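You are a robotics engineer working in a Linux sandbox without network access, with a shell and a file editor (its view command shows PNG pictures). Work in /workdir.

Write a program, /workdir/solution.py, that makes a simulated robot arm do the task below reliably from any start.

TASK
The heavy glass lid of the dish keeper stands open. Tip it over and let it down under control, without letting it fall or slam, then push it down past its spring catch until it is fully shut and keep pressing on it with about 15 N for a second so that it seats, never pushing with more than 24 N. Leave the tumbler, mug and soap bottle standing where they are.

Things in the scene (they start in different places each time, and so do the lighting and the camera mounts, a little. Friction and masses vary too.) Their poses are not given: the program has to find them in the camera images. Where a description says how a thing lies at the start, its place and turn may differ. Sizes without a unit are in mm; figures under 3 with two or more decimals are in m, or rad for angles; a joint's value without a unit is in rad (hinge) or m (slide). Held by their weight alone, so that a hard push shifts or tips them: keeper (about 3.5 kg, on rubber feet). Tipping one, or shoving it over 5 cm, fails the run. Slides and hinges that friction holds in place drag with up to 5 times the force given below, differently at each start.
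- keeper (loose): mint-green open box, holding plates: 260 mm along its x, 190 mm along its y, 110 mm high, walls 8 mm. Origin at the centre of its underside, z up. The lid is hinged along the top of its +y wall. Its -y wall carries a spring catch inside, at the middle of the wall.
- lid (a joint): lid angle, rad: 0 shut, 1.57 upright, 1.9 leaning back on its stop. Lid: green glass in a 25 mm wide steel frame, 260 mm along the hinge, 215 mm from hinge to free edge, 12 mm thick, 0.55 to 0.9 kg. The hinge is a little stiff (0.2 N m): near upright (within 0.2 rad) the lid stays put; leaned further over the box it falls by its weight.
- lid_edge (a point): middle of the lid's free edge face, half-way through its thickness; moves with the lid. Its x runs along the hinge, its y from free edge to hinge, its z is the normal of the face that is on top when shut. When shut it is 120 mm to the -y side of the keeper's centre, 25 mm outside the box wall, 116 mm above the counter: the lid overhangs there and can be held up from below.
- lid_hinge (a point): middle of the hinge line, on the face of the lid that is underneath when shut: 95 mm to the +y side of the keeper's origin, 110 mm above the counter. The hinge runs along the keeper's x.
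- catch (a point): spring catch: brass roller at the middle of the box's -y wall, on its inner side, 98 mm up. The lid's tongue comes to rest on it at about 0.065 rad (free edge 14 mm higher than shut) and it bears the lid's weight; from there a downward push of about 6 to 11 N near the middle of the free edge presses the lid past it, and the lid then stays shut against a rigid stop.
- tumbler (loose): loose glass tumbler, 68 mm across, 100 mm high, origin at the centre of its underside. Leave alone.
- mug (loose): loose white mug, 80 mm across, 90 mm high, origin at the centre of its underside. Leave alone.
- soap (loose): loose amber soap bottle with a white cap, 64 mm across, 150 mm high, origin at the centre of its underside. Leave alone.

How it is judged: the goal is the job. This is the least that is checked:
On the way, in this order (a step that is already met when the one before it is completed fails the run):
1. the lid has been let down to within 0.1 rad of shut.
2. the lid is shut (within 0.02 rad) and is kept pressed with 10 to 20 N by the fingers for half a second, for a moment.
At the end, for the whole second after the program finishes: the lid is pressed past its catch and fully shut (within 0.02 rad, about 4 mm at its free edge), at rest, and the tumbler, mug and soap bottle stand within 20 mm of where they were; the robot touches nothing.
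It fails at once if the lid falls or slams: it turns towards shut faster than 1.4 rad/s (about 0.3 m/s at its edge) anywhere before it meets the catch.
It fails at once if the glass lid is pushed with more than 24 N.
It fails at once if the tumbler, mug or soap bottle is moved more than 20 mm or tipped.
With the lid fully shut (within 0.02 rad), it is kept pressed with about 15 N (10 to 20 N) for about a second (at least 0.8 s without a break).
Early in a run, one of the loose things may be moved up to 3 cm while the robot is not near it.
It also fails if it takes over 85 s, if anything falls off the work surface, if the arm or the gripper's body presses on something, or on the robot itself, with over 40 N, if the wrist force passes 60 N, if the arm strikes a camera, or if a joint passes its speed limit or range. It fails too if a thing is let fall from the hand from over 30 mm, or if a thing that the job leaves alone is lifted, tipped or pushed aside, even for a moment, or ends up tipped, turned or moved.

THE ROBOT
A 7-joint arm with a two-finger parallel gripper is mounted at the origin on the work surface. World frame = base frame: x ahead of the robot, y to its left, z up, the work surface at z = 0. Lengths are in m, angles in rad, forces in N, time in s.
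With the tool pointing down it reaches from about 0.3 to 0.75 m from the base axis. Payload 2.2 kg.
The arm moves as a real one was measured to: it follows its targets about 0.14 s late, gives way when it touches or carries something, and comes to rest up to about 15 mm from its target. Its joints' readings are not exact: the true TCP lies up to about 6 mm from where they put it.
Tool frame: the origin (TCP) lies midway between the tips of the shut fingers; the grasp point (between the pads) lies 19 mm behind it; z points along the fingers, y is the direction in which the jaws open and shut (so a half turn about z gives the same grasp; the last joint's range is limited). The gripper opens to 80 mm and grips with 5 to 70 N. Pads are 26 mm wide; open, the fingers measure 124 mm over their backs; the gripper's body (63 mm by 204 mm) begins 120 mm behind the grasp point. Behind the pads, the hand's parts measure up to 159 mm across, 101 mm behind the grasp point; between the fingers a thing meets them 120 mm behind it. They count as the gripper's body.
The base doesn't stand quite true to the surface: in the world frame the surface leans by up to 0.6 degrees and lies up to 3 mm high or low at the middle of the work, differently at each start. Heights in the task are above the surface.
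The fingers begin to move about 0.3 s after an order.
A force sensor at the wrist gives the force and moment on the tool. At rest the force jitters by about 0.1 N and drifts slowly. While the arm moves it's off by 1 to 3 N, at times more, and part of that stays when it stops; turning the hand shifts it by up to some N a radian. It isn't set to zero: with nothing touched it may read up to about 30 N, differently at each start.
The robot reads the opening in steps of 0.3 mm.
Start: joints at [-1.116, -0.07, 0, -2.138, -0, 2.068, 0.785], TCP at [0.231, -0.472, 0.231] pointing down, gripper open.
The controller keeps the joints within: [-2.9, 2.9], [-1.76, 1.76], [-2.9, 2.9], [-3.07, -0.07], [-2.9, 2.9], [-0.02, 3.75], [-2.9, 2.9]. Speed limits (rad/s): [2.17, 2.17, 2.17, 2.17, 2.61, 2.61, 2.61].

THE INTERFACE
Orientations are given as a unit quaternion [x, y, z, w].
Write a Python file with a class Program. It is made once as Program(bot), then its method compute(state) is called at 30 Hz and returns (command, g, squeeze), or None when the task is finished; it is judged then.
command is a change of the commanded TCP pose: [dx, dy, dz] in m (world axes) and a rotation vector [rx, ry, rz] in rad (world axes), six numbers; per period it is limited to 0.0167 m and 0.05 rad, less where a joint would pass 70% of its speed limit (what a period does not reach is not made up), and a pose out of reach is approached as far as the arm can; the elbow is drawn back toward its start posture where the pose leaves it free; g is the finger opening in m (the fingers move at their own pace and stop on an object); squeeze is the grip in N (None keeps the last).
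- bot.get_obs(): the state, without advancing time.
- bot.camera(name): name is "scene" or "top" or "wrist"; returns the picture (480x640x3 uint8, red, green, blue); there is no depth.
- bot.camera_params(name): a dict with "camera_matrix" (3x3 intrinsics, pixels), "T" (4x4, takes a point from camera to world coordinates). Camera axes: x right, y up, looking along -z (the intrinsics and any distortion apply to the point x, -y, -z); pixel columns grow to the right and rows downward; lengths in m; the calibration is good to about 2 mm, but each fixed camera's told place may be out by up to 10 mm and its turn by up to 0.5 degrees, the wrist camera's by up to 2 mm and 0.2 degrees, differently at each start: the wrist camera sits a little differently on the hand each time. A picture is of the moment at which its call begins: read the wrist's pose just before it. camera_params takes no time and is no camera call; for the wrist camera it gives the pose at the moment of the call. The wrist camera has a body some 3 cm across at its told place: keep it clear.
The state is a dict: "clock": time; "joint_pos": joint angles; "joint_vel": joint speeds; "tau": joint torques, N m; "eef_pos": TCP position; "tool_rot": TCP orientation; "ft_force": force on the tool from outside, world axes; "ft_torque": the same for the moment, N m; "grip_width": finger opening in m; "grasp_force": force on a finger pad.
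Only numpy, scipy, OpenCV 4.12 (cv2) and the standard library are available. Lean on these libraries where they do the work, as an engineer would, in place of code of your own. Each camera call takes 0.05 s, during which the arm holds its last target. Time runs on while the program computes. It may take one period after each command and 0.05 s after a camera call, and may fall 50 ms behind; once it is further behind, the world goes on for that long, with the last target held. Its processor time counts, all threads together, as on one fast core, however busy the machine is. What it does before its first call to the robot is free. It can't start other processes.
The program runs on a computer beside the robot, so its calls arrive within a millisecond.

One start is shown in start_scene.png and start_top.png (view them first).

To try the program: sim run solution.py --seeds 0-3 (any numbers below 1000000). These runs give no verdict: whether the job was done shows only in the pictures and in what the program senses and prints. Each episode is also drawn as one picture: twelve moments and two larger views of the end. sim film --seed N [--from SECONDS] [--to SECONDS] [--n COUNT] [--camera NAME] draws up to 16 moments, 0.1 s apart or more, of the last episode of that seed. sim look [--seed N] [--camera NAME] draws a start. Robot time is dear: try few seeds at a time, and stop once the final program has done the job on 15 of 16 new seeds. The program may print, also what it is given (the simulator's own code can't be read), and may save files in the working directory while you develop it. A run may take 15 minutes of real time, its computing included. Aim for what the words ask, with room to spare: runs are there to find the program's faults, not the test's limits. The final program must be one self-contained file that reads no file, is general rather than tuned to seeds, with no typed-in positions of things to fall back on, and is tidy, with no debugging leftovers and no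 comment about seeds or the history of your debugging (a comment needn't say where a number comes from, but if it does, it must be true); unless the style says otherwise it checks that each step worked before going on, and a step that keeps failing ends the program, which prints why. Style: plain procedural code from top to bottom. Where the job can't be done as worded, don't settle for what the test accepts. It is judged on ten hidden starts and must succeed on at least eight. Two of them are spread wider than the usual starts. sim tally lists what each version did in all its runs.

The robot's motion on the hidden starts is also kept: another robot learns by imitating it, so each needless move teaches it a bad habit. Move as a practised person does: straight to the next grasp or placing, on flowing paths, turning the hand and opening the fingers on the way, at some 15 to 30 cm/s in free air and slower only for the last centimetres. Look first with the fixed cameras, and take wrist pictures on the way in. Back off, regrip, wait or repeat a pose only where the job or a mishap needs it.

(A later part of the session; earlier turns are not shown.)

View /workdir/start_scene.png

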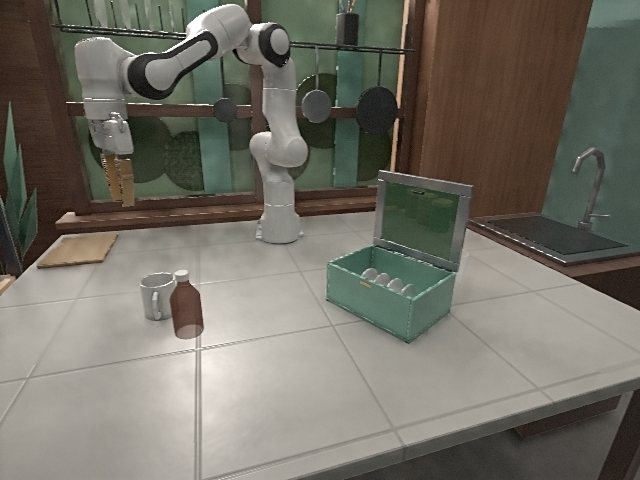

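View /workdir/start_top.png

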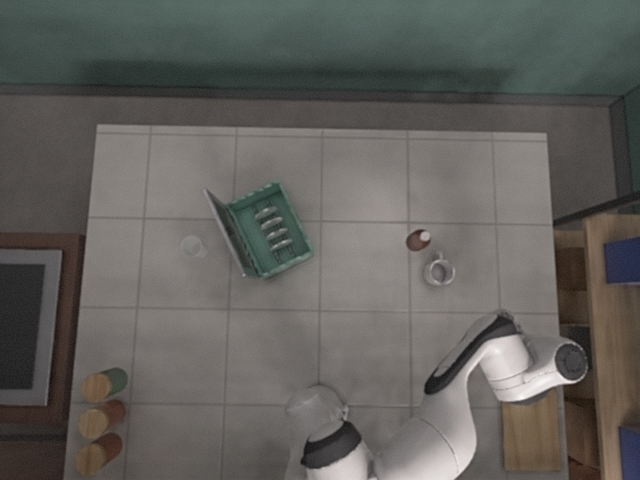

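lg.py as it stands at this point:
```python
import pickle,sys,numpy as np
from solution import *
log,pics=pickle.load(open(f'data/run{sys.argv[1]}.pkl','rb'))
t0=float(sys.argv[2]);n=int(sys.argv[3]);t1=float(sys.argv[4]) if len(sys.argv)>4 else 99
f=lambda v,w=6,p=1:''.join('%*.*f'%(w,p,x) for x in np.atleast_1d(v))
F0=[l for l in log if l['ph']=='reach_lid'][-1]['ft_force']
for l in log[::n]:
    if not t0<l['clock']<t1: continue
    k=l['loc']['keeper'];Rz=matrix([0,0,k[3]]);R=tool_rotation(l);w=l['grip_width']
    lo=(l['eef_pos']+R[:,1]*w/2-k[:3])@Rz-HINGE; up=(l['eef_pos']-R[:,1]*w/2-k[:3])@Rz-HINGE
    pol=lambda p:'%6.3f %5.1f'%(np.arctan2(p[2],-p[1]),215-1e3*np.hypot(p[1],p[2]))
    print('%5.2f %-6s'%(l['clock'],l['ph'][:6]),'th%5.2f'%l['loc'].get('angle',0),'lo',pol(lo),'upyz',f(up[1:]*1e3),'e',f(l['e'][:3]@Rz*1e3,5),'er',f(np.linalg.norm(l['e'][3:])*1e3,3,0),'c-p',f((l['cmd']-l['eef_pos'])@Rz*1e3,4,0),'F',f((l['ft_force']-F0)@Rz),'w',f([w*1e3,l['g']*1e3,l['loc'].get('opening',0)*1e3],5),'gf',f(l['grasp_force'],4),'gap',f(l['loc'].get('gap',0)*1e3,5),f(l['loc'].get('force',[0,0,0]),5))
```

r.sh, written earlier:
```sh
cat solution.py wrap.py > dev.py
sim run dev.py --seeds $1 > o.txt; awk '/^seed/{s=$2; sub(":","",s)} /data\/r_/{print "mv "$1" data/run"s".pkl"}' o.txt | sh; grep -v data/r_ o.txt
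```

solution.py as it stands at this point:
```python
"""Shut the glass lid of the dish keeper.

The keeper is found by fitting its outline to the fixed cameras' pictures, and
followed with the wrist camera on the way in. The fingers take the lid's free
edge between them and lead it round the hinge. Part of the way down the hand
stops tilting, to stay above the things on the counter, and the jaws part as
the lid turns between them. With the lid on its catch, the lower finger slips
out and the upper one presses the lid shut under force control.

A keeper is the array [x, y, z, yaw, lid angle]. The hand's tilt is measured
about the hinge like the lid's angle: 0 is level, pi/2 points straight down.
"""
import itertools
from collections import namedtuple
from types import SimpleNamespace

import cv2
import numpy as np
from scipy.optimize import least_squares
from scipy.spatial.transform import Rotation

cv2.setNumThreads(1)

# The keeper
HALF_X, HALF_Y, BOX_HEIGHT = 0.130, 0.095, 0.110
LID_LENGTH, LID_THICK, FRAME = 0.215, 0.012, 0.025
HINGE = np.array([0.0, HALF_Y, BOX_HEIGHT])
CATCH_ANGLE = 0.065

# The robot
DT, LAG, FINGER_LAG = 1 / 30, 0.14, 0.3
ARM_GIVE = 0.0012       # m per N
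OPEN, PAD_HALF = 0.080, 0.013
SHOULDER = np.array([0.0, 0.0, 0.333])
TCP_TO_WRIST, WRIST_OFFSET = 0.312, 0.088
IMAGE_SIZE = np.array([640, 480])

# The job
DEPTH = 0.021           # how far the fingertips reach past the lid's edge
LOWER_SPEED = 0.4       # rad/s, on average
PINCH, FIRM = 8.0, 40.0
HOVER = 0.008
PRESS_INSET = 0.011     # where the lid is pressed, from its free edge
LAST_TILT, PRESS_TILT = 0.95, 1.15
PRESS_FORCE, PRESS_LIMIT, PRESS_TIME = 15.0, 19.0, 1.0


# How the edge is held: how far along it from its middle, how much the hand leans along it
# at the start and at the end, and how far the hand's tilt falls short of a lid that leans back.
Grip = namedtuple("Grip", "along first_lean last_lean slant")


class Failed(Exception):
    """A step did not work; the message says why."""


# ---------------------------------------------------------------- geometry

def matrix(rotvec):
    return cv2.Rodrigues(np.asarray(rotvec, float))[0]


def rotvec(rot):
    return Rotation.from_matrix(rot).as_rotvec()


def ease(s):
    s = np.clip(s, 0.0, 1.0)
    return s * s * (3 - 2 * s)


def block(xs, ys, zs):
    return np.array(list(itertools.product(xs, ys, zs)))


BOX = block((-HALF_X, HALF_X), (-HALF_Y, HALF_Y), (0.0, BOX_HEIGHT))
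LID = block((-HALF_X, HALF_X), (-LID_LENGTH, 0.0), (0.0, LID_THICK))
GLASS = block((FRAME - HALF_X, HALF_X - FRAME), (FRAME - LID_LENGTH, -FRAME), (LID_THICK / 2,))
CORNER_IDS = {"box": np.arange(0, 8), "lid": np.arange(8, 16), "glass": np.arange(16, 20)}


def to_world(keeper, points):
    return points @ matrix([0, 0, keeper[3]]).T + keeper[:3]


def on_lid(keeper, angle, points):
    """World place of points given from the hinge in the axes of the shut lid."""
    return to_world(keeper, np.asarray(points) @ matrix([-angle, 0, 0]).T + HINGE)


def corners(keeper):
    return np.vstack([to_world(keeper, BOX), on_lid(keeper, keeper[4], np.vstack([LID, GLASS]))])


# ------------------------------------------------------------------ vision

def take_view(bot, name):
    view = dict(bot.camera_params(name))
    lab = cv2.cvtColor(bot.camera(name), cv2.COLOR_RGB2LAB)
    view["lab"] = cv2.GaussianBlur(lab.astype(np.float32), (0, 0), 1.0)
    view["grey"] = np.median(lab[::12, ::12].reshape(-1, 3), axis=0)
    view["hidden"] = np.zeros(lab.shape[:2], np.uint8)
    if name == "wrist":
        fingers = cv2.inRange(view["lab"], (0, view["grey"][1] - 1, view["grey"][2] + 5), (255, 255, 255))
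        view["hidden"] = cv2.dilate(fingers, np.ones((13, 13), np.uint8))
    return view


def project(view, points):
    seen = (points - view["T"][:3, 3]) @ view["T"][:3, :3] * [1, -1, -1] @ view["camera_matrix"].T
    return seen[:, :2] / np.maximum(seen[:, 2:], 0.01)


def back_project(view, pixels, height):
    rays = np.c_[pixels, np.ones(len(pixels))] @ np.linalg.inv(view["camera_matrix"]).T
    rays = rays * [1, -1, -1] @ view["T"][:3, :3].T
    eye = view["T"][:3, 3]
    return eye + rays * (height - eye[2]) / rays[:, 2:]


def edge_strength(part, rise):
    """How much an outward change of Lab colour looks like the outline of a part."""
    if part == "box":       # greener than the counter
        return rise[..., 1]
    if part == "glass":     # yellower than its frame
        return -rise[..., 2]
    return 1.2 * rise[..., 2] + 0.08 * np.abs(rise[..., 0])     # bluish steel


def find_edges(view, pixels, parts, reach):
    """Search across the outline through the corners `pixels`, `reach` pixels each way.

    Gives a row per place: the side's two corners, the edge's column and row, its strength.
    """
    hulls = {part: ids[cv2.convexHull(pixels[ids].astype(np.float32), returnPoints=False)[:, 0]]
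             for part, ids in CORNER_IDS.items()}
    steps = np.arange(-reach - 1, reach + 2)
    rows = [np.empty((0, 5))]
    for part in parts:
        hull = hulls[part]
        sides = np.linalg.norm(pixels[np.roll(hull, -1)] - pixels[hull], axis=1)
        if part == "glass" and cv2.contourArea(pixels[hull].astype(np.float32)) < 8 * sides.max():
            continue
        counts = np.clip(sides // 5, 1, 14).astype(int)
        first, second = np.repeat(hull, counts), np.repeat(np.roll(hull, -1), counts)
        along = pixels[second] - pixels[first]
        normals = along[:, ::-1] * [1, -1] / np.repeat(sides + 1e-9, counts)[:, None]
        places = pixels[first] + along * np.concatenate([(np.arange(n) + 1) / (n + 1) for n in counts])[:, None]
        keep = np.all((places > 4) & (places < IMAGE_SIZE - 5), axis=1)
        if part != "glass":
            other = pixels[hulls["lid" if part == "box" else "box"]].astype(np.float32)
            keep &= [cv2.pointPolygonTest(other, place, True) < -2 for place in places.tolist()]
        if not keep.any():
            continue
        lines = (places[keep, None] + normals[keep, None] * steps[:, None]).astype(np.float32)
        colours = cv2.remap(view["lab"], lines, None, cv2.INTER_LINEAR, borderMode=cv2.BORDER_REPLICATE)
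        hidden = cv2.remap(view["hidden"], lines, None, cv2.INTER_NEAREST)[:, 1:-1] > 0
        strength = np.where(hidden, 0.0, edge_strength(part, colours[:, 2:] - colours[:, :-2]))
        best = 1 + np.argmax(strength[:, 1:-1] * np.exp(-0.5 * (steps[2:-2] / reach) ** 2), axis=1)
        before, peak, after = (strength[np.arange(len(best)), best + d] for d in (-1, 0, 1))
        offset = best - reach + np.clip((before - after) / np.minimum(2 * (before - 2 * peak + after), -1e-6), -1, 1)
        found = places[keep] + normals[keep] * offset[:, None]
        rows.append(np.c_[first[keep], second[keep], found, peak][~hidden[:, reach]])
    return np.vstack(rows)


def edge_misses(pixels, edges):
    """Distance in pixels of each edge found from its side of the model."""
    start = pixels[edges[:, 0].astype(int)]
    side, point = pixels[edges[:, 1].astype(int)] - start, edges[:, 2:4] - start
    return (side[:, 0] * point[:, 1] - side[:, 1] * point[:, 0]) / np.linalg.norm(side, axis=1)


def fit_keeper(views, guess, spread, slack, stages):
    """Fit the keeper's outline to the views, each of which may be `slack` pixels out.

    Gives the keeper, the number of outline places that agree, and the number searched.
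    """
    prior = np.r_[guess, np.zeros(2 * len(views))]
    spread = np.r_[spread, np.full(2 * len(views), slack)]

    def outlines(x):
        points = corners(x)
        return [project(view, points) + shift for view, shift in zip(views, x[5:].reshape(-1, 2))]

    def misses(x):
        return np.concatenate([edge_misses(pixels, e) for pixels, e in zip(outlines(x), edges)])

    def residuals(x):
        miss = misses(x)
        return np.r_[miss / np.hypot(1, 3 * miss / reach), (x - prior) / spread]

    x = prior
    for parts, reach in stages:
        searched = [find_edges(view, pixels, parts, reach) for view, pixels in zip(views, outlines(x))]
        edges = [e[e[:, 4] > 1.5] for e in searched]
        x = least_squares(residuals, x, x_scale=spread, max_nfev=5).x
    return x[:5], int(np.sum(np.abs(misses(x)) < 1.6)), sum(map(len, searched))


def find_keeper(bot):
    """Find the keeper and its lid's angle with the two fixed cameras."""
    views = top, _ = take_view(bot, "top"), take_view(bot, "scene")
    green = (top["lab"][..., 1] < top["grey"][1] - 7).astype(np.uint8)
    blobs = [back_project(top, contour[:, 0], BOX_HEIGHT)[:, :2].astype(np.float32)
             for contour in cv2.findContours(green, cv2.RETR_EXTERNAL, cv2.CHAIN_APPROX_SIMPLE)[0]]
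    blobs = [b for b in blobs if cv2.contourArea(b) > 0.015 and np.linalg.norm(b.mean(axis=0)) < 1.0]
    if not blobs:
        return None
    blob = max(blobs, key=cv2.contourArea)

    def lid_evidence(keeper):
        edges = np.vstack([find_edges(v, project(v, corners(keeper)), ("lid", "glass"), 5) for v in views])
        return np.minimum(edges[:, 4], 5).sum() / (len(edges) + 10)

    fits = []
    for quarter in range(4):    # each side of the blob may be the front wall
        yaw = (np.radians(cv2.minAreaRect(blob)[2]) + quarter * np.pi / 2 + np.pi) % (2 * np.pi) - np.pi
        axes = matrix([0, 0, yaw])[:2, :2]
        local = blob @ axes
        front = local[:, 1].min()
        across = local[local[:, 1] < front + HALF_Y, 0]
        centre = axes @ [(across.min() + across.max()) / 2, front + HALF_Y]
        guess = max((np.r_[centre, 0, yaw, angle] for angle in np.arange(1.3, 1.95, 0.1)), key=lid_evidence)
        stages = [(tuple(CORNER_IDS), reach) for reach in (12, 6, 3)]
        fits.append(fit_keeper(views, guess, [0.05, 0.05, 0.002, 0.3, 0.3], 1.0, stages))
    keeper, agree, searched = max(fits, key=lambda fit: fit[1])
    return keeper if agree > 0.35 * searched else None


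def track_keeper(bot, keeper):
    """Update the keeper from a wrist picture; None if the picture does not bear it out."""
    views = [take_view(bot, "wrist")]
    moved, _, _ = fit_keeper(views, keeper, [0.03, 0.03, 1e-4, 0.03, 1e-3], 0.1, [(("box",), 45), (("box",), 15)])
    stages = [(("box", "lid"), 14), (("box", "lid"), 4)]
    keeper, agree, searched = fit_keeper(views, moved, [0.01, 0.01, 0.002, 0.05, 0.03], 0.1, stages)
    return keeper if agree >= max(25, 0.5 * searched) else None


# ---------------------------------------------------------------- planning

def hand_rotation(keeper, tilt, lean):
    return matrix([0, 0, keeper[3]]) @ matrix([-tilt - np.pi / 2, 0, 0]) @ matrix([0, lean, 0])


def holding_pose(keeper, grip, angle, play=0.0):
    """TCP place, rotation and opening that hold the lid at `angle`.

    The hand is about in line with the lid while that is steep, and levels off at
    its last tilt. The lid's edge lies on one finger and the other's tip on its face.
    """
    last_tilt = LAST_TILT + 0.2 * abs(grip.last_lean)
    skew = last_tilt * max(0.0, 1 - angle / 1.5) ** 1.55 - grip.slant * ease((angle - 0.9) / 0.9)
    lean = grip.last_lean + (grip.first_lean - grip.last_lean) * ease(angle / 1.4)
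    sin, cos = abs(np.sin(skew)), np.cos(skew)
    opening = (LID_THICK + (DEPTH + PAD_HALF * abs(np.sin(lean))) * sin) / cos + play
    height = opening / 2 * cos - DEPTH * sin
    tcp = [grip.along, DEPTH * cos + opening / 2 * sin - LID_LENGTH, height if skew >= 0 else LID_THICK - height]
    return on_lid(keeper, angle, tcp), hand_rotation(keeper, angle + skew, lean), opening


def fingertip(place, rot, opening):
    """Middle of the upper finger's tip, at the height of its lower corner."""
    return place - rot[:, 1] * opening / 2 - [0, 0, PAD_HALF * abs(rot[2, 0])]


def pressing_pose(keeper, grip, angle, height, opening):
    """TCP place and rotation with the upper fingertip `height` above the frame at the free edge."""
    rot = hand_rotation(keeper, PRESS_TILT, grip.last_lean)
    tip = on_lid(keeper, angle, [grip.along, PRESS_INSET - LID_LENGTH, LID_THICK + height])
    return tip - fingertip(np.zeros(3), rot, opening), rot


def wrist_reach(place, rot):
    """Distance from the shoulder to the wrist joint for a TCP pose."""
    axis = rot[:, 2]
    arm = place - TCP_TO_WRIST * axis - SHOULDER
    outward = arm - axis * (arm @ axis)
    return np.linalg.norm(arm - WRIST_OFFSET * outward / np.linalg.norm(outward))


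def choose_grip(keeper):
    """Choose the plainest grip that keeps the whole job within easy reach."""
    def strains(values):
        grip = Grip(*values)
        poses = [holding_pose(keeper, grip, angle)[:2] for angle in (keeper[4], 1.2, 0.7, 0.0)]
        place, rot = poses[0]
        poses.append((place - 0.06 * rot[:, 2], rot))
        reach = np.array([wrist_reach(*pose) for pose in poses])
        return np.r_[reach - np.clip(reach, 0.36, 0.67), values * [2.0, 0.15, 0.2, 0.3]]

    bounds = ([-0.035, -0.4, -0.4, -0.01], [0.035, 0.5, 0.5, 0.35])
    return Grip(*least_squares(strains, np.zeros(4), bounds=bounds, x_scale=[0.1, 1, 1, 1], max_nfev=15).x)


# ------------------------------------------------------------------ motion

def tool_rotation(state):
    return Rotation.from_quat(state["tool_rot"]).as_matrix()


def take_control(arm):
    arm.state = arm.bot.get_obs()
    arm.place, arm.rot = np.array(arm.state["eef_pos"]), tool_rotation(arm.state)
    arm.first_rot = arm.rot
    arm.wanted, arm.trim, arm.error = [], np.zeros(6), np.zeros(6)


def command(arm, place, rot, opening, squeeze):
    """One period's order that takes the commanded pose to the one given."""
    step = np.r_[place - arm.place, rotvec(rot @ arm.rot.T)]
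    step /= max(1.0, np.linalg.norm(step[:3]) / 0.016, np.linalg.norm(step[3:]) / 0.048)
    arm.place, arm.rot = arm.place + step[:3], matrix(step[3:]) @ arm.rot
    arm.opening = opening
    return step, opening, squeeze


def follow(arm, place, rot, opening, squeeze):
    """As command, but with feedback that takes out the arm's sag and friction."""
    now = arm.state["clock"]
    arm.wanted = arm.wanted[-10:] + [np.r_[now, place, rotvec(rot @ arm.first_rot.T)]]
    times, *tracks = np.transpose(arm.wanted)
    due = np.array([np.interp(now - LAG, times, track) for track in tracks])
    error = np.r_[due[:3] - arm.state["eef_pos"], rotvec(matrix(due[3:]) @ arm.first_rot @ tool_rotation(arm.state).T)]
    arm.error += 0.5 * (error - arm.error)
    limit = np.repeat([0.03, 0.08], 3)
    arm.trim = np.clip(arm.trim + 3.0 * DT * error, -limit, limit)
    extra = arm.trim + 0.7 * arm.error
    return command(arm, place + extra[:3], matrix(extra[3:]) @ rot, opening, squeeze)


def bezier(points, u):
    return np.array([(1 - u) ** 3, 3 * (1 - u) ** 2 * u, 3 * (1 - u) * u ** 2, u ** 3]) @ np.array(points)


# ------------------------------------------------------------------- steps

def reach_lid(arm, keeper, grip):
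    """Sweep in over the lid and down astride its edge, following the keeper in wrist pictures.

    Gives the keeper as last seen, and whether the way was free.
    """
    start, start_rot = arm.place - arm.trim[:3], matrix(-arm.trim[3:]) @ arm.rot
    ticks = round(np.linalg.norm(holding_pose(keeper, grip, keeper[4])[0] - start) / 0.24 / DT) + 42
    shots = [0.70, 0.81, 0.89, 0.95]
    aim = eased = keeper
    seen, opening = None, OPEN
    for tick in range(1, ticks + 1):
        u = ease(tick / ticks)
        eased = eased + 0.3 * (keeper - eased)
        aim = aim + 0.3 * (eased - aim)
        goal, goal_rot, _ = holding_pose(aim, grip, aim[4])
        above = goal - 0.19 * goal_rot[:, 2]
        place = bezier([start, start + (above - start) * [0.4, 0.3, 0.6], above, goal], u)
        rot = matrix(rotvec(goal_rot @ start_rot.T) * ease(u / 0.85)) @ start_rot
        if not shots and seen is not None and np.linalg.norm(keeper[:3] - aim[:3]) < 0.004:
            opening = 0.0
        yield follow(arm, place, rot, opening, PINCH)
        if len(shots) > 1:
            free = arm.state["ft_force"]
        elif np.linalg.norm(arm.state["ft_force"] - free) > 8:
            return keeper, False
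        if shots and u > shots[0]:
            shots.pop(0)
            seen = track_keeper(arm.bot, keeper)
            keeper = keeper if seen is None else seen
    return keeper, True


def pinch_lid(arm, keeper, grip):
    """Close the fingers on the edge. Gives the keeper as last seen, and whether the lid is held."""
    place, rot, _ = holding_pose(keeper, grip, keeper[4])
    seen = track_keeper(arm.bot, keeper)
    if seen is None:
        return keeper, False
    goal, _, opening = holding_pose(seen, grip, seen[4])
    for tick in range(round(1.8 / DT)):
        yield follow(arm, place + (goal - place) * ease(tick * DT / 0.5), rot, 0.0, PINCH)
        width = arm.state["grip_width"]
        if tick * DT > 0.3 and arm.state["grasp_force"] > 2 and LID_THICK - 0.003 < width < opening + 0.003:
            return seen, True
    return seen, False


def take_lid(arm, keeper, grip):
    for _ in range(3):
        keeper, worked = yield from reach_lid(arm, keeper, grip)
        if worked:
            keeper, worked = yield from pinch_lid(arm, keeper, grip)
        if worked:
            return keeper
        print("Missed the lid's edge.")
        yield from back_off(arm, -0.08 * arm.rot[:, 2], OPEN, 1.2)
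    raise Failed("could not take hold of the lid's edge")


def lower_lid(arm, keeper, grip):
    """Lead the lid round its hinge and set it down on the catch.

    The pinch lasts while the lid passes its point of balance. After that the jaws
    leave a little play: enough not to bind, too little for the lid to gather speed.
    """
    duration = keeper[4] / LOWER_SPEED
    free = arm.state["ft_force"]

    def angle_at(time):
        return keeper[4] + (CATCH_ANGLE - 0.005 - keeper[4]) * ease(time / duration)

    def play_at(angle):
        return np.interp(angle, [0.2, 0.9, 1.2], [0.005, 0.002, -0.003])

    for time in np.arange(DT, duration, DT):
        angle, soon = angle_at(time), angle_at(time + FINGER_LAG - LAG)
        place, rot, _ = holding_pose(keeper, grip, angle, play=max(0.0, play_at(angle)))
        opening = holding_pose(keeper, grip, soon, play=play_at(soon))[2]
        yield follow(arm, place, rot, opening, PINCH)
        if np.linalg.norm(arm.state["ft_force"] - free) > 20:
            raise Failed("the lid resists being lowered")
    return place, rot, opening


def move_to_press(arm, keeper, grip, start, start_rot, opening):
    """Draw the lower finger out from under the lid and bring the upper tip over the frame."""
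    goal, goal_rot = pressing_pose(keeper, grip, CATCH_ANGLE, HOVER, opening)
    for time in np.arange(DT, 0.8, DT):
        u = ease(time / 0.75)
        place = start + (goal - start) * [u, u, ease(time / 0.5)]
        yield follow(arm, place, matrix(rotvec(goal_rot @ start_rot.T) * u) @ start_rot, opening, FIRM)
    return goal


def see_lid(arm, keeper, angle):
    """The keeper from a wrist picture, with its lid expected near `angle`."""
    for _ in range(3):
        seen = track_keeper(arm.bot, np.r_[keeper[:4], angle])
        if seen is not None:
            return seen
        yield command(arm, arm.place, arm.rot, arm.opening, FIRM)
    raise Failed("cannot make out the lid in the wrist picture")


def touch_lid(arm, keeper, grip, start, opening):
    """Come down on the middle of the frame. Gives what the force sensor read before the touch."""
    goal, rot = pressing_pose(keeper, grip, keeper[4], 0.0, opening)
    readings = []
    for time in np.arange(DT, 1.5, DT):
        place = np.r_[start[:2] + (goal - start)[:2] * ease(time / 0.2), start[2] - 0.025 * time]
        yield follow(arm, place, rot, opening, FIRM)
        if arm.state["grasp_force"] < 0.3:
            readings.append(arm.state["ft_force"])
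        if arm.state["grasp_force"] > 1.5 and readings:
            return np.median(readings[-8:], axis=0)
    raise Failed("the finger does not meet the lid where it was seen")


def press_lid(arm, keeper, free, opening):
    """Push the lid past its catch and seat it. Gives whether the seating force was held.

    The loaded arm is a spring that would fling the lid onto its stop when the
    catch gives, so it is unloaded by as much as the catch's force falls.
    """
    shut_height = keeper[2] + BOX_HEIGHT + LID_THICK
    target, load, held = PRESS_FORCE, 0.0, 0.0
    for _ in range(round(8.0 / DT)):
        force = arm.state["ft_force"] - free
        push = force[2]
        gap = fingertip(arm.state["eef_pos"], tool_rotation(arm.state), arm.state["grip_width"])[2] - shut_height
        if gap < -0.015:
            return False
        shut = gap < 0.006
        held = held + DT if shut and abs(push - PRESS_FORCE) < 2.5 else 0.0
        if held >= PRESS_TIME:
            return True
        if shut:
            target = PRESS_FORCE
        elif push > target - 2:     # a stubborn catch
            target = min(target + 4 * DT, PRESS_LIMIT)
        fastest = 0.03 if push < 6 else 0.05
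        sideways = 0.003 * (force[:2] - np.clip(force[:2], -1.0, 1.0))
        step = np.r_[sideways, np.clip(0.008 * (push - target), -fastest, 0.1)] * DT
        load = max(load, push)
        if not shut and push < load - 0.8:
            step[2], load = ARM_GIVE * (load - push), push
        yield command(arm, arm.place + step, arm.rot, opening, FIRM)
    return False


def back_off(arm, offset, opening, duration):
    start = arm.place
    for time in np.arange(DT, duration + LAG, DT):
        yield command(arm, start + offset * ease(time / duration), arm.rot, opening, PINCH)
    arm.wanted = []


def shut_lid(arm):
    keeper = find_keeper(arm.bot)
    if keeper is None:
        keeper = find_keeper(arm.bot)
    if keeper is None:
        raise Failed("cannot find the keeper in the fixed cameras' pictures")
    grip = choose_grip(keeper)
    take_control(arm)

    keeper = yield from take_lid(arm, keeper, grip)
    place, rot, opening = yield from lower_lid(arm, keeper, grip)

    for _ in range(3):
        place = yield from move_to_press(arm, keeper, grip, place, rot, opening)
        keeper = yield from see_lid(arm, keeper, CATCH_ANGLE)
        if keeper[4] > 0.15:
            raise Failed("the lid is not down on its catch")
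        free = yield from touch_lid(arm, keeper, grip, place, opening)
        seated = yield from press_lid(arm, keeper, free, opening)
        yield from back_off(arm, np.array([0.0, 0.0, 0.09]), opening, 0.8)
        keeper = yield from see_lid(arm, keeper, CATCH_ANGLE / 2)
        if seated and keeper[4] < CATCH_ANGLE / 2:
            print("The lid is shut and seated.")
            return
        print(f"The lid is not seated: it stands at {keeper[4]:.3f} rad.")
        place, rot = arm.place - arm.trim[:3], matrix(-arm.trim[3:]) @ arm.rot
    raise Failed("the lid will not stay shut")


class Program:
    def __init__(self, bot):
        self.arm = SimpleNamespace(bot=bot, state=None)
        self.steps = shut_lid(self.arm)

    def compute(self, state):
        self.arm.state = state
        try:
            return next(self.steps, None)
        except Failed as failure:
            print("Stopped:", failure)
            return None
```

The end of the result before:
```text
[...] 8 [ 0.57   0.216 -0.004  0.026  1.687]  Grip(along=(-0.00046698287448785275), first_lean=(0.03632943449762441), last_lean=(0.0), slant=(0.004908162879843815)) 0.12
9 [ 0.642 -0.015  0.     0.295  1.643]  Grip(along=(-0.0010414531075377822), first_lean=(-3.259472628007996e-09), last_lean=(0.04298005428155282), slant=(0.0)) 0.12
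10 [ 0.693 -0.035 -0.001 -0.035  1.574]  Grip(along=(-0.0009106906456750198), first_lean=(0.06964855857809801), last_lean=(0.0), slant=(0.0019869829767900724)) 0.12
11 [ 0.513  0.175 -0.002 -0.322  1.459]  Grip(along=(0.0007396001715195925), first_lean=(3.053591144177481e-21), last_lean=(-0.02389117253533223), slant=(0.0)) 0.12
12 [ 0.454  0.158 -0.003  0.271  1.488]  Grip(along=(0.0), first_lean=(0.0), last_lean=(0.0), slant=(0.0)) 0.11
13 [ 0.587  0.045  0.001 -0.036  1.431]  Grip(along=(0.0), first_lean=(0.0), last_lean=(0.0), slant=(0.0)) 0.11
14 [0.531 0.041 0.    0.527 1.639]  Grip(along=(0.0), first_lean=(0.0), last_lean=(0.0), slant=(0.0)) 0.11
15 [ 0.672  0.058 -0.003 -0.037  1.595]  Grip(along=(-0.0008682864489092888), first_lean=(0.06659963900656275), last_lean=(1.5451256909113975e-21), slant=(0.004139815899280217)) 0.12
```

```bash
cd /workdir; python3 - <<'E'
s=open('solution.py').read()
s=s.replace("        poses.append((place - 0.06 * rot[:, 2], rot))\n","        poses += [(place - 0.06 * rot[:, 2], rot), pressing_pose(keeper, grip, 0.0, 0.05, 0.05)]\n")
s=s.replace("np.clip(reach, 0.36, 0.67), values * [2.0, 0.15, 0.2, 0.3]","np.clip(reach, 0.36, 0.66), values * [1.0, 0.1, 0.15, 0.2]")
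open('solution.py','w').write(s)
E
python3 wide.py; sh r.sh 8-11 | grep -v drawn; python3 sm.py 8 9 10 11
```

```text
[ 0.71 -0.08  0.    0.62  1.42] [-0.03  0.34  0.5   0.  ] err 3 36 lim 0.39 edge r 0.64
[0.72 0.09 0.   0.82 1.73] [-0.03  0.36  0.5   0.  ] err 4 36 lim 0.39 edge r 0.62
[ 0.68 -0.13  0.    0.66  1.53] [-0.03  0.35  0.5   0.  ] err 23 36 lim 0.42 edge r 0.60
3 clear 0.020206838671865245
-0.4 3 0.168
-0.3 8 0.17
-0.2 8 0.172
-0.1 9 0.174
0.0 217 0.174
0.1 10 0.174
0.2 15 0.172
0.3 10 0.17
0.4 10 0.166
0.5 10 0.163
seed 8: ran (16.42 s, 0.13 s of it while the program computed)
  peaks (forces smoothed over 0.04 s; joint_speed as a share of its limit): {'wrist_N': 16.11, 'joint_speed': 0.31}
  printed:
    trk 3.52 (array([ 0.582,  0.217, -0.002,  0.026,  1.702]), 57, 57) 
    trk 4.00 (array([ 0.582,  0.215, -0.003,  0.022,  1.703]), 69, 78) 
    trk 4.42 (array([ 0.581,  0.215, -0.002,  0.023,  1.705]), 68, 83) 
    trk 4.83 (array([ 0.582,  0.215, -0.002,  0.025,  1.704]), 56, 80) 
    trk 5.55 (array([ 0.582,  0.216, -0.   ,  0.024,  1.701]), 57, 75) 
    trk 11.00 (array([ 0.583,  0.219, -0.002,  0.029,  0.079]), 68, 69) 
    trk 15.12 (array([ 0.582,  0.219, -0.001,  0.024,  0.003]), 58, 59) 
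    The lid is shut and seated.
seed 9: ran (15.59 s, 0.14 s of it while the program computed)
  peaks (forces smoothed over 0.04 s; joint_speed as a share of its limit): {'wrist_N': 15.28, 'joint_speed': 0.28}
  printed:
    trk 2.99 (array([ 0.667, -0.013, -0.   ,  0.29 ,  1.643]), 44, 46) 
    trk 3.41 (array([ 0.666, -0.014, -0.003,  0.293,  1.648]), 66, 76) 
    trk 3.76 (array([ 0.666, -0.015, -0.003,  0.295,  1.648]), 72, 80) 
    trk 4.11 (array([ 0.666, -0.016, -0.003,  0.294,  1.65 ]), 64, 83) 
    trk 4.72 (array([ 0.666, -0.016, -0.002,  0.298,  1.648]), 59, 69) 
    trk 10.11 (array([ 0.665, -0.013, -0.004,  0.297,  0.074]), 63, 69) 
    trk 14.29 (array([ 0.665, -0.013, -0.004,  0.298,  0.008]), 54, 60) 
    The lid is shut and seated.
seed 10: ran (15.37 s, 0.15 s of it while the program computed)
  peaks (forces smoothed over 0.04 s; joint_speed as a share of its limit): {'wrist_N': 15.57, 'joint_speed': 0.25}
  printed:
    trk 3.10 (array([ 0.693, -0.044, -0.003, -0.039,  1.58 ]), 63, 67) 
    trk 3.52 (array([ 0.693, -0.044, -0.004, -0.041,  1.582]), 78, 79) 
    trk 3.87 (array([ 0.699, -0.065, -0.004, -0.039,  1.58 ]), 67, 79) 
    trk 4.25 (array([ 0.7  , -0.064, -0.002, -0.04 ,  1.576]), 64, 79) 
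    trk 4.87 (array([ 0.7  , -0.063, -0.   , -0.04 ,  1.572]), 67, 72) 
    trk 10.05 (array([ 0.699, -0.062, -0.002, -0.035,  0.07 ]), 63, 68) 
    trk 14.07 (array([ 0.699, -0.062, -0.002, -0.037,  0.007]), 56, 57) 
    The lid is shut and seated.
seed 11: ran (15.48 s, 0.13 s of it while the program computed)
  peaks (forces smoothed over 0.04 s; joint_speed as a share of its limit): {'wrist_N': 16.98, 'joint_speed': 0.34}
  printed:
    trk 3.28 (array([ 0.518,  0.212, -0.005, -0.322,  1.435]), 57, 75) 
    trk 3.73 (array([ 0.515,  0.2  , -0.005, -0.319,  1.485]), 52, 81) 
    trk 4.12 (array([ 0.515,  0.198, -0.007, -0.314,  1.475]), 57, 80) 
    trk 4.50 (array([ 0.515,  0.197, -0.006, -0.316,  1.475]), 56, 79) 
    trk 5.18 (array([ 0.515,  0.198, -0.005, -0.318,  1.473]), 55, 76) 
    trk 10.07 (array([ 0.517,  0.202, -0.006, -0.317,  0.071]), 61, 71) 
    trk 14.18 (array([ 0.517,  0.202, -0.005, -0.318,  0.015]), 49, 61) 
    The lid is shut and seated.
4 run
   8 T15.0 vmax0.36 lean-0.00 w0.74 inset  8.6-11.0 Flow  6.3 gf 8.2/1.0 | tipinset 12.2 dx  -4 catch 13.9 vland  76 Fmax 15.9 2gfmax 15.8 Fend 15.5 2gf 15.8 gap 13.5> 0.0 band1.17 Tp2.6 jl0.78
   9 T14.2 vmax0.33 lean 0.08 w0.73 inset  8.6-12.1 Flow 11.0 gf 8.2/0.7 | tipinset 13.5 dx  -7 catch 12.4 vland  54 Fmax 15.6 2gfmax 15.1 Fend 15.2 2gf 15.1 gap 14.8> 0.4 band1.13 Tp2.7 jl0.87
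  10 T14.0 vmax0.33 lean 0.02 w0.66 inset 11.2-13.2 Flow 14.2 gf 8.0/1.4 | tipinset 12.6 dx  -5 catch 11.5 vland  64 Fmax 15.9 2gfmax 15.4 Fend 15.4 2gf 15.3 gap 13.8> 0.1 band1.13 Tp2.5 jl0.91
  11 T14.1 vmax0.33 lean-0.03 w0.67 inset  7.4-11.5 Flow  9.8 gf 8.0/0.2 | tipinset 10.8 dx  -2 catch 12.6 vland  53 Fmax 16.8 2gfmax 16.5 Fend 15.9 2gf 16.2 gap 15.1> 1.8 band1.13 Tp2.6 jl0.52
```

```bash
cd /workdir; python3 lg.py 10 4.6 3 9.4 | cut -c1-38,56-150; tail -5 o.txt
```

```bash
cd /workdir; sim film --seed 10 --from 7.6 --to 10.6 --n 6 --camera scene
```

```text
 4.65 reach_ th 0.00 lo  1.431  11.2 ue  -5.1 -0.9 -1.3 er   8 c-p   -3  -1  -5 F    0.2  -0.7   0.7 w  73.8  0.0  0.0 gf  0.0 gap   
 4.75 reach_ th 0.00 lo  1.449  16.2 ue  -4.9 -0.9 -0.8 er  10 c-p   -4  -1  -2 F    0.5  -0.2   0.5 w  64.2  0.0  0.0 gf  0.0 gap   
 4.90 pinch_ th 0.00 lo  1.472  22.3 ue  -4.6  0.6  1.3 er   7 c-p   -5   2   5 F    0.2  -0.4   0.2 w  49.4  0.0 12.1 gf  0.0 gap   
 5.00 pinch_ th 0.00 lo  1.492  23.7 ue  -4.6  2.1  3.1 er   5 c-p   -7   5   9 F    0.5  -0.5   0.4 w  39.5  0.0 12.1 gf  0.0 gap   
 5.10 pinch_ th 0.00 lo  1.525  23.6 ue  -4.6  1.6  3.1 er   4 c-p   -8   4  10 F    0.4  -0.6   0.1 w  29.3  0.0 12.1 gf  0.0 gap   
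 5.20 pinch_ th 0.00 lo  1.561  22.0 ue  -4.4 -0.1  2.1 er   3 c-p   -9   1   8 F    0.1  -0.2   0.2 w  19.3  0.0 12.1 gf  0.0 gap   
 5.30 lower_ th 1.57 lo  1.577  22.6 ue  -4.0 -0.6  1.1 er   4 c-p   -9   0   7 F    2.8  -0.2  -2.4 w  11.4  9.1  9.1 gf  8.0 gap   
 5.40 lower_ th 1.57 lo  1.578  22.6 ue  -3.9 -0.7  1.3 er   3 c-p  -10  -1   8 F    2.5   0.0  -0.9 w  11.4  9.0  9.0 gf  8.0 gap   
 5.50 lower_ th 1.56 lo  1.578  22.6 ue  -3.8 -1.0  1.6 er   3 c-p  -12  -3   8 F    2.7   0.8  -1.2 w  11.4  9.0  9.0 gf  8.0 gap   
 5.60 lower_ th 1.54 lo  1.577  22.7 ue  -3.8 -2.2  1.6 er   3 c-p  -13  -8   9 F    2.7   1.4  -1.1 w  11.4  9.0  9.0 gf  8.0 gap   
 5.70 lower_ th 1.52 lo  1.568  22.6 ue  -3.8 -3.2  1.6 er   3 c-p  -14 -12   9 F    3.3   1.3  -1.6 w  11.4  9.0  9.0 gf  8.0 gap   
 5.80 lower_ th 1.50 lo  1.550  22.5 ue  -3.8 -3.6  1.5 er   5 c-p  -15 -14   9 F    3.6   1.2  -2.2 w  11.4  9.1  9.1 gf  8.0 gap   
 5.90 lower_ th 1.47 lo  1.526  22.4 ue  -3.7 -3.6  1.3 er   7 c-p  -16 -17   9 F    4.4   2.2  -2.3 w  11.4  9.2  9.2 gf  8.0 gap   
 6.00 lower_ th 1.43 lo  1.493  22.3 ue  -3.7 -2.8  1.2 er   7 c-p  -17 -17   9 F    4.5   2.0  -2.2 w  11.4  9.4  9.4 gf  8.0 gap   
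 6.10 lower_ th 1.40 lo  1.453  22.2 ue  -3.7 -1.4  1.1 er   5 c-p  -18 -16   9 F    4.7   1.0  -2.4 w  11.4  9.7  9.7 gf  8.0 gap   
 6.20 lower_ th 1.36 lo  1.413  22.0 ue  -3.7 -0.3  1.0 er   4 c-p  -19 -15   8 F    5.3   1.1  -3.2 w  11.4 10.0 10.0 gf  8.0 gap   
 6.30 lower_ th 1.31 lo  1.376  21.9 ue  -3.6 -0.4  0.8 er   5 c-p  -20 -17   8 F    7.2   1.6  -3.9 w  11.4 10.4 10.4 gf  8.0 gap   
 6.40 lower_ th 1.27 lo  1.340  21.7 ue  -3.5 -1.4  0.4 er   7 c-p  -21 -20   6 F    9.1   2.6  -4.6 w  11.4 11.1 11.1 gf  8.0 gap   
 6.50 lower_ th 1.22 lo  1.298  21.3 ue  -3.3 -2.2 -0.2 er  11 c-p  -22 -22   4 F   10.1   3.0  -5.2 w  11.4 12.5 12.5 gf  8.0 gap   
 6.60 lower_ th 1.17 lo  1.250  21.1 ue  -3.1 -2.3 -0.6 er  14 c-p  -22 -23   3 F    9.6   3.1  -3.8 w  11.4 14.0 14.0 gf  8.0 gap   
 6.70 lower_ th 1.12 lo  1.194  20.8 ue  -2.9 -1.7 -0.7 er  17 c-p  -23 -23   1 F   12.2   2.5  -3.2 w  11.6 15.5 15.5 gf  8.0 gap   
 6.80 lower_ th 1.06 lo  1.135  20.4 ue  -2.6 -0.7 -0.8 er  20 c-p  -23 -21   0 F   13.5   2.8  -3.5 w  12.2 17.2 17.2 gf  8.0 gap   
 6.90 lower_ th 1.01 lo  1.074  19.5 ue  -1.0  0.2 -1.1 er  18 c-p  -20 -19  -2 F    8.5   1.0  -0.3 w  13.1 19.0 19.0 gf  4.0 gap   
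 7.00 lower_ th 0.95 lo  1.010  17.7 ue   5.4  1.8 -1.8 er   9 c-p   -6 -15  -4 F    3.0   0.5   0.4 w  14.5 20.3 20.3 gf  1.2 gap   
 7.10 lower_ th 0.89 lo  0.947  15.8 ue  12.9  3.5 -2.8 er  21 c-p   10 -11  -8 F   -0.3  -0.5   0.3 w  16.2 21.5 21.5 gf  0.0 gap   
 7.20 lower_ th 0.83 lo  0.887  15.1 ue  14.7  4.4 -3.3 er  23 c-p   16  -8 -10 F    0.2  -0.9   0.4 w  17.9 22.8 22.8 gf  0.0 gap   
 7.30 lower_ th 0.78 lo  0.825  16.5 ue  11.8  4.0 -2.3 er  17 c-p   13  -8 -10 F    0.1  -1.5   0.7 w  19.6 24.2 24.2 gf  0.2 gap   
 7.40 lower_ th 0.72 lo  0.763  19.1 ue   8.5  2.4 -0.2 er  16 c-p   11  -9  -6 F    0.2  -0.4   0.9 w  20.7 25.7 25.7 gf  0.3 gap   
 7.50 lower_ th 0.66 lo  0.700  20.5 ue   6.3  1.1  1.5 er  16 c-p    9 -10  -4 F   -0.0  -0.6   0.8 w  21.9 27.2 27.2 gf  0.3 gap   
 7.60 lower_ th 0.61 lo  0.637  19.9 ue   5.1  1.0  2.0 er  15 c-p    9  -8  -3 F    0.2  -0.6   0.1 w  23.3 28.9 28.9 gf  0.3 gap   
 7.70 lower_ th 0.55 lo  0.577  18.4 ue   4.2  1.6  1.5 er  11 c-p    9  -6  -4 F    0.5  -1.1  -0.0 w  24.7 30.6 30.6 gf  0.3 gap   
 7.80 lower_ th 0.50 lo  0.521  17.3 ue   3.6  2.1  0.8 er   9 c-p    9  -4  -5 F    0.1  -0.7  -0.3 w  26.1 32.3 32.3 gf  0.4 gap   
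 7.90 lower_ th 0.45 lo  0.465  17.0 ue   3.3  1.9  0.4 er   8 c-p    9  -3  -6 F   -0.6  -1.2  -0.5 w  27.8 34.2 34.2 gf  0.5 gap   
 8.00 lower_ th 0.40 lo  0.409  16.9 ue   3.2  1.5  0.4 er   9 c-p   10  -2  -5 F   -1.2  -2.3  -0.2 w  29.5 36.1 36.1 gf  0.7 gap   
 8.10 lower_ th 0.35 lo  0.354  16.3 ue   2.8  1.6  0.6 er   9 c-p   10  -0  -4 F   -1.0  -1.0  -0.1 w  31.2 38.1 38.1 gf  0.7 gap   
 8.20 lower_ th 0.30 lo  0.300  15.9 ue   2.3  1.6  1.0 er   8 c-p   10   1  -3 F   -1.6  -1.3  -0.1 w  32.9 40.0 40.0 gf  0.8 gap   
 8.30 lower_ th 0.26 lo  0.250  15.5 ue   2.1  1.5  1.2 er   7 c-p   11   2  -2 F   -1.0  -2.0   0.1 w  34.9 42.0 42.0 gf  0.9 gap   
 8.40 lower_ th 0.22 lo  0.206  15.1 ue   2.3  1.3  0.9 er   8 c-p   12   3  -1 F   -1.1  -2.0  -0.5 w  36.9 43.8 43.8 gf  1.0 gap   
 8.50 lower_ th 0.19 lo  0.168  14.8 ue   2.4  1.0  0.2 er   9 c-p   12   3  -2 F   -1.0  -2.7  -0.8 w  38.6 45.5 45.5 gf  1.0 gap   
 8.60 lower_ th 0.15 lo  0.132  14.4 ue   2.2  0.8 -0.5 er   9 c-p   13   4  -2 F   -1.8  -2.5   0.2 w  40.6 47.0 47.0 gf  1.1 gap   
 8.70 lower_ th 0.13 lo  0.096  14.0 ue   1.6  0.6 -0.6 er   8 c-p   12   4  -1 F   -1.9  -2.5  -0.6 w  42.6 48.4 48.4 gf  1.2 gap   
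 8.80 lower_ th 0.10 lo  0.063  13.8 ue   0.8  0.5 -0.4 er   6 c-p   11   4   0 F   -2.1  -3.4  -1.3 w  44.3 49.5 49.5 gf  1.3 gap   
 8.90 lower_ th 0.08 lo  0.035  13.4 ue   0.2  0.4 -0.1 er   6 c-p   10   5   2 F   -2.4  -2.9  -0.9 w  46.0 50.2 50.2 gf  1.3 gap   
 9.00 lower_ th 0.07 lo  0.013  13.2 ue  -0.2  0.3  0.0 er   7 c-p    9   5   4 F   -1.9  -2.5  -1.0 w  47.4 50.6 50.6 gf  1.3 gap   
 9.10 lower_ th 0.06 lo -0.002  13.0 ue  -0.9  0.2 -0.2 er   7 c-p    8   4   4 F   -1.8  -3.2  -1.0 w  48.8 50.6 50.6 gf  1.4 gap   
 9.20 move_t th 0.00 lo -0.012  12.9 ue  -1.6  0.0 -0.6 er   8 c-p    6   4   5 F   -2.0  -2.9  -1.2 w  49.7 50.6 50.6 gf  1.4 gap   
 9.30 move_t th 0.00 lo -0.015  12.9 ue  -2.1 -0.1 -1.0 er   8 c-p    5   0   7 F   -1.3  -2.4  -0.9 w  50.3 50.6 50.6 gf  1.0 gap   
seed 8 drawn, picture: /workdir/pics/film_41_8.png
seed 9 drawn, picture: /workdir/pics/film_41_9.png
seed 10 drawn, picture: /workdir/pics/film_41_10.png
seed 11 drawn, picture: /workdir/pics/film_41_11.png
4 run
```

```text
picture: /workdir/pics/part_2_10.png
```

View /workdir/pics/part_2_10.png

```bash
cd /workdir; sed -n '/^# -* motion/,$p' solution.py
```

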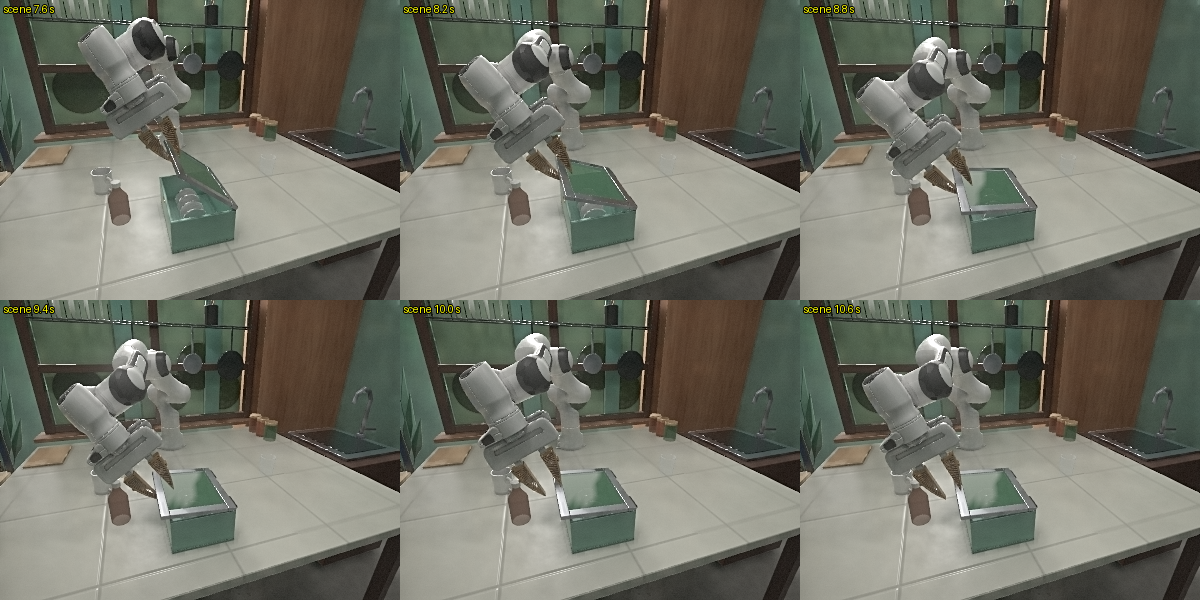

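```text
# ------------------------------------------------------------------ motion

def tool_rotation(state):
    return Rotation.from_quat(state["tool_rot"]).as_matrix()


def take_control(arm):
    arm.state = arm.bot.get_obs()
    arm.place, arm.rot = np.array(arm.state["eef_pos"]), tool_rotation(arm.state)
    arm.first_rot = arm.rot
    arm.wanted, arm.trim, arm.error = [], np.zeros(6), np.zeros(6)


def command(arm, place, rot, opening, squeeze):
    """One period's order that takes the commanded pose to the one given."""
    step = np.r_[place - arm.place, rotvec(rot @ arm.rot.T)]
    step /= max(1.0, np.linalg.norm(step[:3]) / 0.016, np.linalg.norm(step[3:]) / 0.048)
    arm.place, arm.rot = arm.place + step[:3], matrix(step[3:]) @ arm.rot
    arm.opening = opening
    return step, opening, squeeze


def follow(arm, place, rot, opening, squeeze):
    """As command, but with feedback that takes out the arm's sag and friction."""
    now = arm.state["clock"]
    arm.wanted = arm.wanted[-10:] + [np.r_[now, place, rotvec(rot @ arm.first_rot.T)]]
    times, *tracks = np.transpose(arm.wanted)
    due = np.array([np.interp(now - LAG, times, track) for track in tracks])
    error = np.r_[due[:3] - arm.state["eef_pos"], rotvec(matrix(due[3:]) @ arm.first_rot @ tool_rotation(arm.state).T)]
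    arm.error += 0.5 * (error - arm.error)
    limit = np.repeat([0.03, 0.08], 3)
    arm.trim = np.clip(arm.trim + 3.0 * DT * error, -limit, limit)
    extra = arm.trim + 0.7 * arm.error
    return command(arm, place + extra[:3], matrix(extra[3:]) @ rot, opening, squeeze)


def bezier(points, u):
    return np.array([(1 - u) ** 3, 3 * (1 - u) ** 2 * u, 3 * (1 - u) * u ** 2, u ** 3]) @ np.array(points)


# ------------------------------------------------------------------- steps

def reach_lid(arm, keeper, grip):
    """Sweep in over the lid and down astride its edge, following the keeper in wrist pictures.

    Gives the keeper as last seen, and whether the way was free.
    """
    start, start_rot = arm.place - arm.trim[:3], matrix(-arm.trim[3:]) @ arm.rot
    ticks = round(np.linalg.norm(holding_pose(keeper, grip, keeper[4])[0] - start) / 0.24 / DT) + 42
    shots = [0.70, 0.81, 0.89, 0.95]
    aim = eased = keeper
    seen, opening = None, OPEN
    for tick in range(1, ticks + 1):
        u = ease(tick / ticks)
        eased = eased + 0.3 * (keeper - eased)
        aim = aim + 0.3 * (eased - aim)
        goal, goal_rot, _ = holding_pose(aim, grip, aim[4])
        above = goal - 0.19 * goal_rot[:, 2]
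        place = bezier([start, start + (above - start) * [0.4, 0.3, 0.6], above, goal], u)
        rot = matrix(rotvec(goal_rot @ start_rot.T) * ease(u / 0.85)) @ start_rot
        if not shots and seen is not None and np.linalg.norm(keeper[:3] - aim[:3]) < 0.004:
            opening = 0.0
        yield follow(arm, place, rot, opening, PINCH)
        if len(shots) > 1:
            free = arm.state["ft_force"]
        elif np.linalg.norm(arm.state["ft_force"] - free) > 8:
            return keeper, False
        if shots and u > shots[0]:
            shots.pop(0)
            seen = track_keeper(arm.bot, keeper)
            keeper = keeper if seen is None else seen
    return keeper, True


def pinch_lid(arm, keeper, grip):
    """Close the fingers on the edge. Gives the keeper as last seen, and whether the lid is held."""
    place, rot, _ = holding_pose(keeper, grip, keeper[4])
    seen = track_keeper(arm.bot, keeper)
    if seen is None:
        return keeper, False
    goal, _, opening = holding_pose(seen, grip, seen[4])
    for tick in range(round(1.8 / DT)):
        yield follow(arm, place + (goal - place) * ease(tick * DT / 0.5), rot, 0.0, PINCH)
        width = arm.state["grip_width"]
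        if tick * DT > 0.3 and arm.state["grasp_force"] > 2 and LID_THICK - 0.003 < width < opening + 0.003:
            return seen, True
    return seen, False


def take_lid(arm, keeper, grip):
    for _ in range(3):
        keeper, worked = yield from reach_lid(arm, keeper, grip)
        if worked:
            keeper, worked = yield from pinch_lid(arm, keeper, grip)
        if worked:
            return keeper
        print("Missed the lid's edge.")
        yield from back_off(arm, -0.08 * arm.rot[:, 2], OPEN, 1.2)
    raise Failed("could not take hold of the lid's edge")


def lower_lid(arm, keeper, grip):
    """Lead the lid round its hinge and set it down on the catch.

    The pinch lasts while the lid passes its point of balance. After that the jaws
    leave a little play: enough not to bind, too little for the lid to gather speed.
    """
    duration = keeper[4] / LOWER_SPEED
    free = arm.state["ft_force"]

    def angle_at(time):
        return keeper[4] + (CATCH_ANGLE - 0.005 - keeper[4]) * ease(time / duration)

    def play_at(angle):
        return np.interp(angle, [0.2, 0.9, 1.2], [0.005, 0.002, -0.003])

    for time in np.arange(DT, duration, DT):
        angle, soon = angle_at(time), angle_at(time + FINGER_LAG - LAG)
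        place, rot, _ = holding_pose(keeper, grip, angle, play=max(0.0, play_at(angle)))
        opening = holding_pose(keeper, grip, soon, play=play_at(soon))[2]
        yield follow(arm, place, rot, opening, PINCH)
        if np.linalg.norm(arm.state["ft_force"] - free) > 20:
            raise Failed("the lid resists being lowered")
    return place, rot, opening


def move_to_press(arm, keeper, grip, start, start_rot, opening):
    """Draw the lower finger out from under the lid and bring the upper tip over the frame."""
    goal, goal_rot = pressing_pose(keeper, grip, CATCH_ANGLE, HOVER, opening)
    for time in np.arange(DT, 0.8, DT):
        u = ease(time / 0.75)
        place = start + (goal - start) * [u, u, ease(time / 0.5)]
        yield follow(arm, place, matrix(rotvec(goal_rot @ start_rot.T) * u) @ start_rot, opening, FIRM)
    return goal


def see_lid(arm, keeper, angle):
    """The keeper from a wrist picture, with its lid expected near `angle`."""
    for _ in range(3):
        seen = track_keeper(arm.bot, np.r_[keeper[:4], angle])
        if seen is not None:
            return seen
        yield command(arm, arm.place, arm.rot, arm.opening, FIRM)
    raise Failed("cannot make out the lid in the wrist picture")


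def touch_lid(arm, keeper, grip, start, opening):
    """Come down on the middle of the frame. Gives what the force sensor read before the touch."""
    goal, rot = pressing_pose(keeper, grip, keeper[4], 0.0, opening)
    readings = []
    for time in np.arange(DT, 1.5, DT):
        place = np.r_[start[:2] + (goal - start)[:2] * ease(time / 0.2), start[2] - 0.025 * time]
        yield follow(arm, place, rot, opening, FIRM)
        if arm.state["grasp_force"] < 0.3:
            readings.append(arm.state["ft_force"])
        if arm.state["grasp_force"] > 1.5 and readings:
            return np.median(readings[-8:], axis=0)
    raise Failed("the finger does not meet the lid where it was seen")


def press_lid(arm, keeper, free, opening):
    """Push the lid past its catch and seat it. Gives whether the seating force was held.

    The loaded arm is a spring that would fling the lid onto its stop when the
    catch gives, so it is unloaded by as much as the catch's force falls.
    """
    shut_height = keeper[2] + BOX_HEIGHT + LID_THICK
    target, load, held = PRESS_FORCE, 0.0, 0.0
    for _ in range(round(8.0 / DT)):
        force = arm.state["ft_force"] - free
        push = force[2]
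        gap = fingertip(arm.state["eef_pos"], tool_rotation(arm.state), arm.state["grip_width"])[2] - shut_height
        if gap < -0.015:
            return False
        shut = gap < 0.006
        held = held + DT if shut and abs(push - PRESS_FORCE) < 2.5 else 0.0
        if held >= PRESS_TIME:
            return True
        if shut:
            target = PRESS_FORCE
        elif push > target - 2:     # a stubborn catch
            target = min(target + 4 * DT, PRESS_LIMIT)
        fastest = 0.03 if push < 6 else 0.05
        sideways = 0.003 * (force[:2] - np.clip(force[:2], -1.0, 1.0))
        step = np.r_[sideways, np.clip(0.008 * (push - target), -fastest, 0.1)] * DT
        load = max(load, push)
        if not shut and push < load - 0.8:
            step[2], load = ARM_GIVE * (load - push), push
        yield command(arm, arm.place + step, arm.rot, opening, FIRM)
    return False


def back_off(arm, offset, opening, duration):
    start = arm.place
    for time in np.arange(DT, duration + LAG, DT):
        yield command(arm, start + offset * ease(time / duration), arm.rot, opening, PINCH)
    arm.wanted = []


def shut_lid(arm):
    keeper = find_keeper(arm.bot)
    if keeper is None:
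        keeper = find_keeper(arm.bot)
    if keeper is None:
        raise Failed("cannot find the keeper in the fixed cameras' pictures")
    grip = choose_grip(keeper)
    take_control(arm)

    keeper = yield from take_lid(arm, keeper, grip)
    place, rot, opening = yield from lower_lid(arm, keeper, grip)

    for _ in range(3):
        place = yield from move_to_press(arm, keeper, grip, place, rot, opening)
        keeper = yield from see_lid(arm, keeper, CATCH_ANGLE)
        if keeper[4] > 0.15:
            raise Failed("the lid is not down on its catch")
        free = yield from touch_lid(arm, keeper, grip, place, opening)
        seated = yield from press_lid(arm, keeper, free, opening)
        yield from back_off(arm, np.array([0.0, 0.0, 0.09]), opening, 0.8)
        keeper = yield from see_lid(arm, keeper, CATCH_ANGLE / 2)
        if seated and keeper[4] < CATCH_ANGLE / 2:
            print("The lid is shut and seated.")
            return
        print(f"The lid is not seated: it stands at {keeper[4]:.3f} rad.")
        place, rot = arm.place - arm.trim[:3], matrix(-arm.trim[3:]) @ arm.rot
    raise Failed("the lid will not stay shut")


class Program:
    def __init__(self, bot):
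        self.arm = SimpleNamespace(bot=bot, state=None)
        self.steps = shut_lid(self.arm)

    def compute(self, state):
        self.arm.state = state
        try:
            return next(self.steps, None)
        except Failed as failure:
            print("Stopped:", failure)
            return None
```

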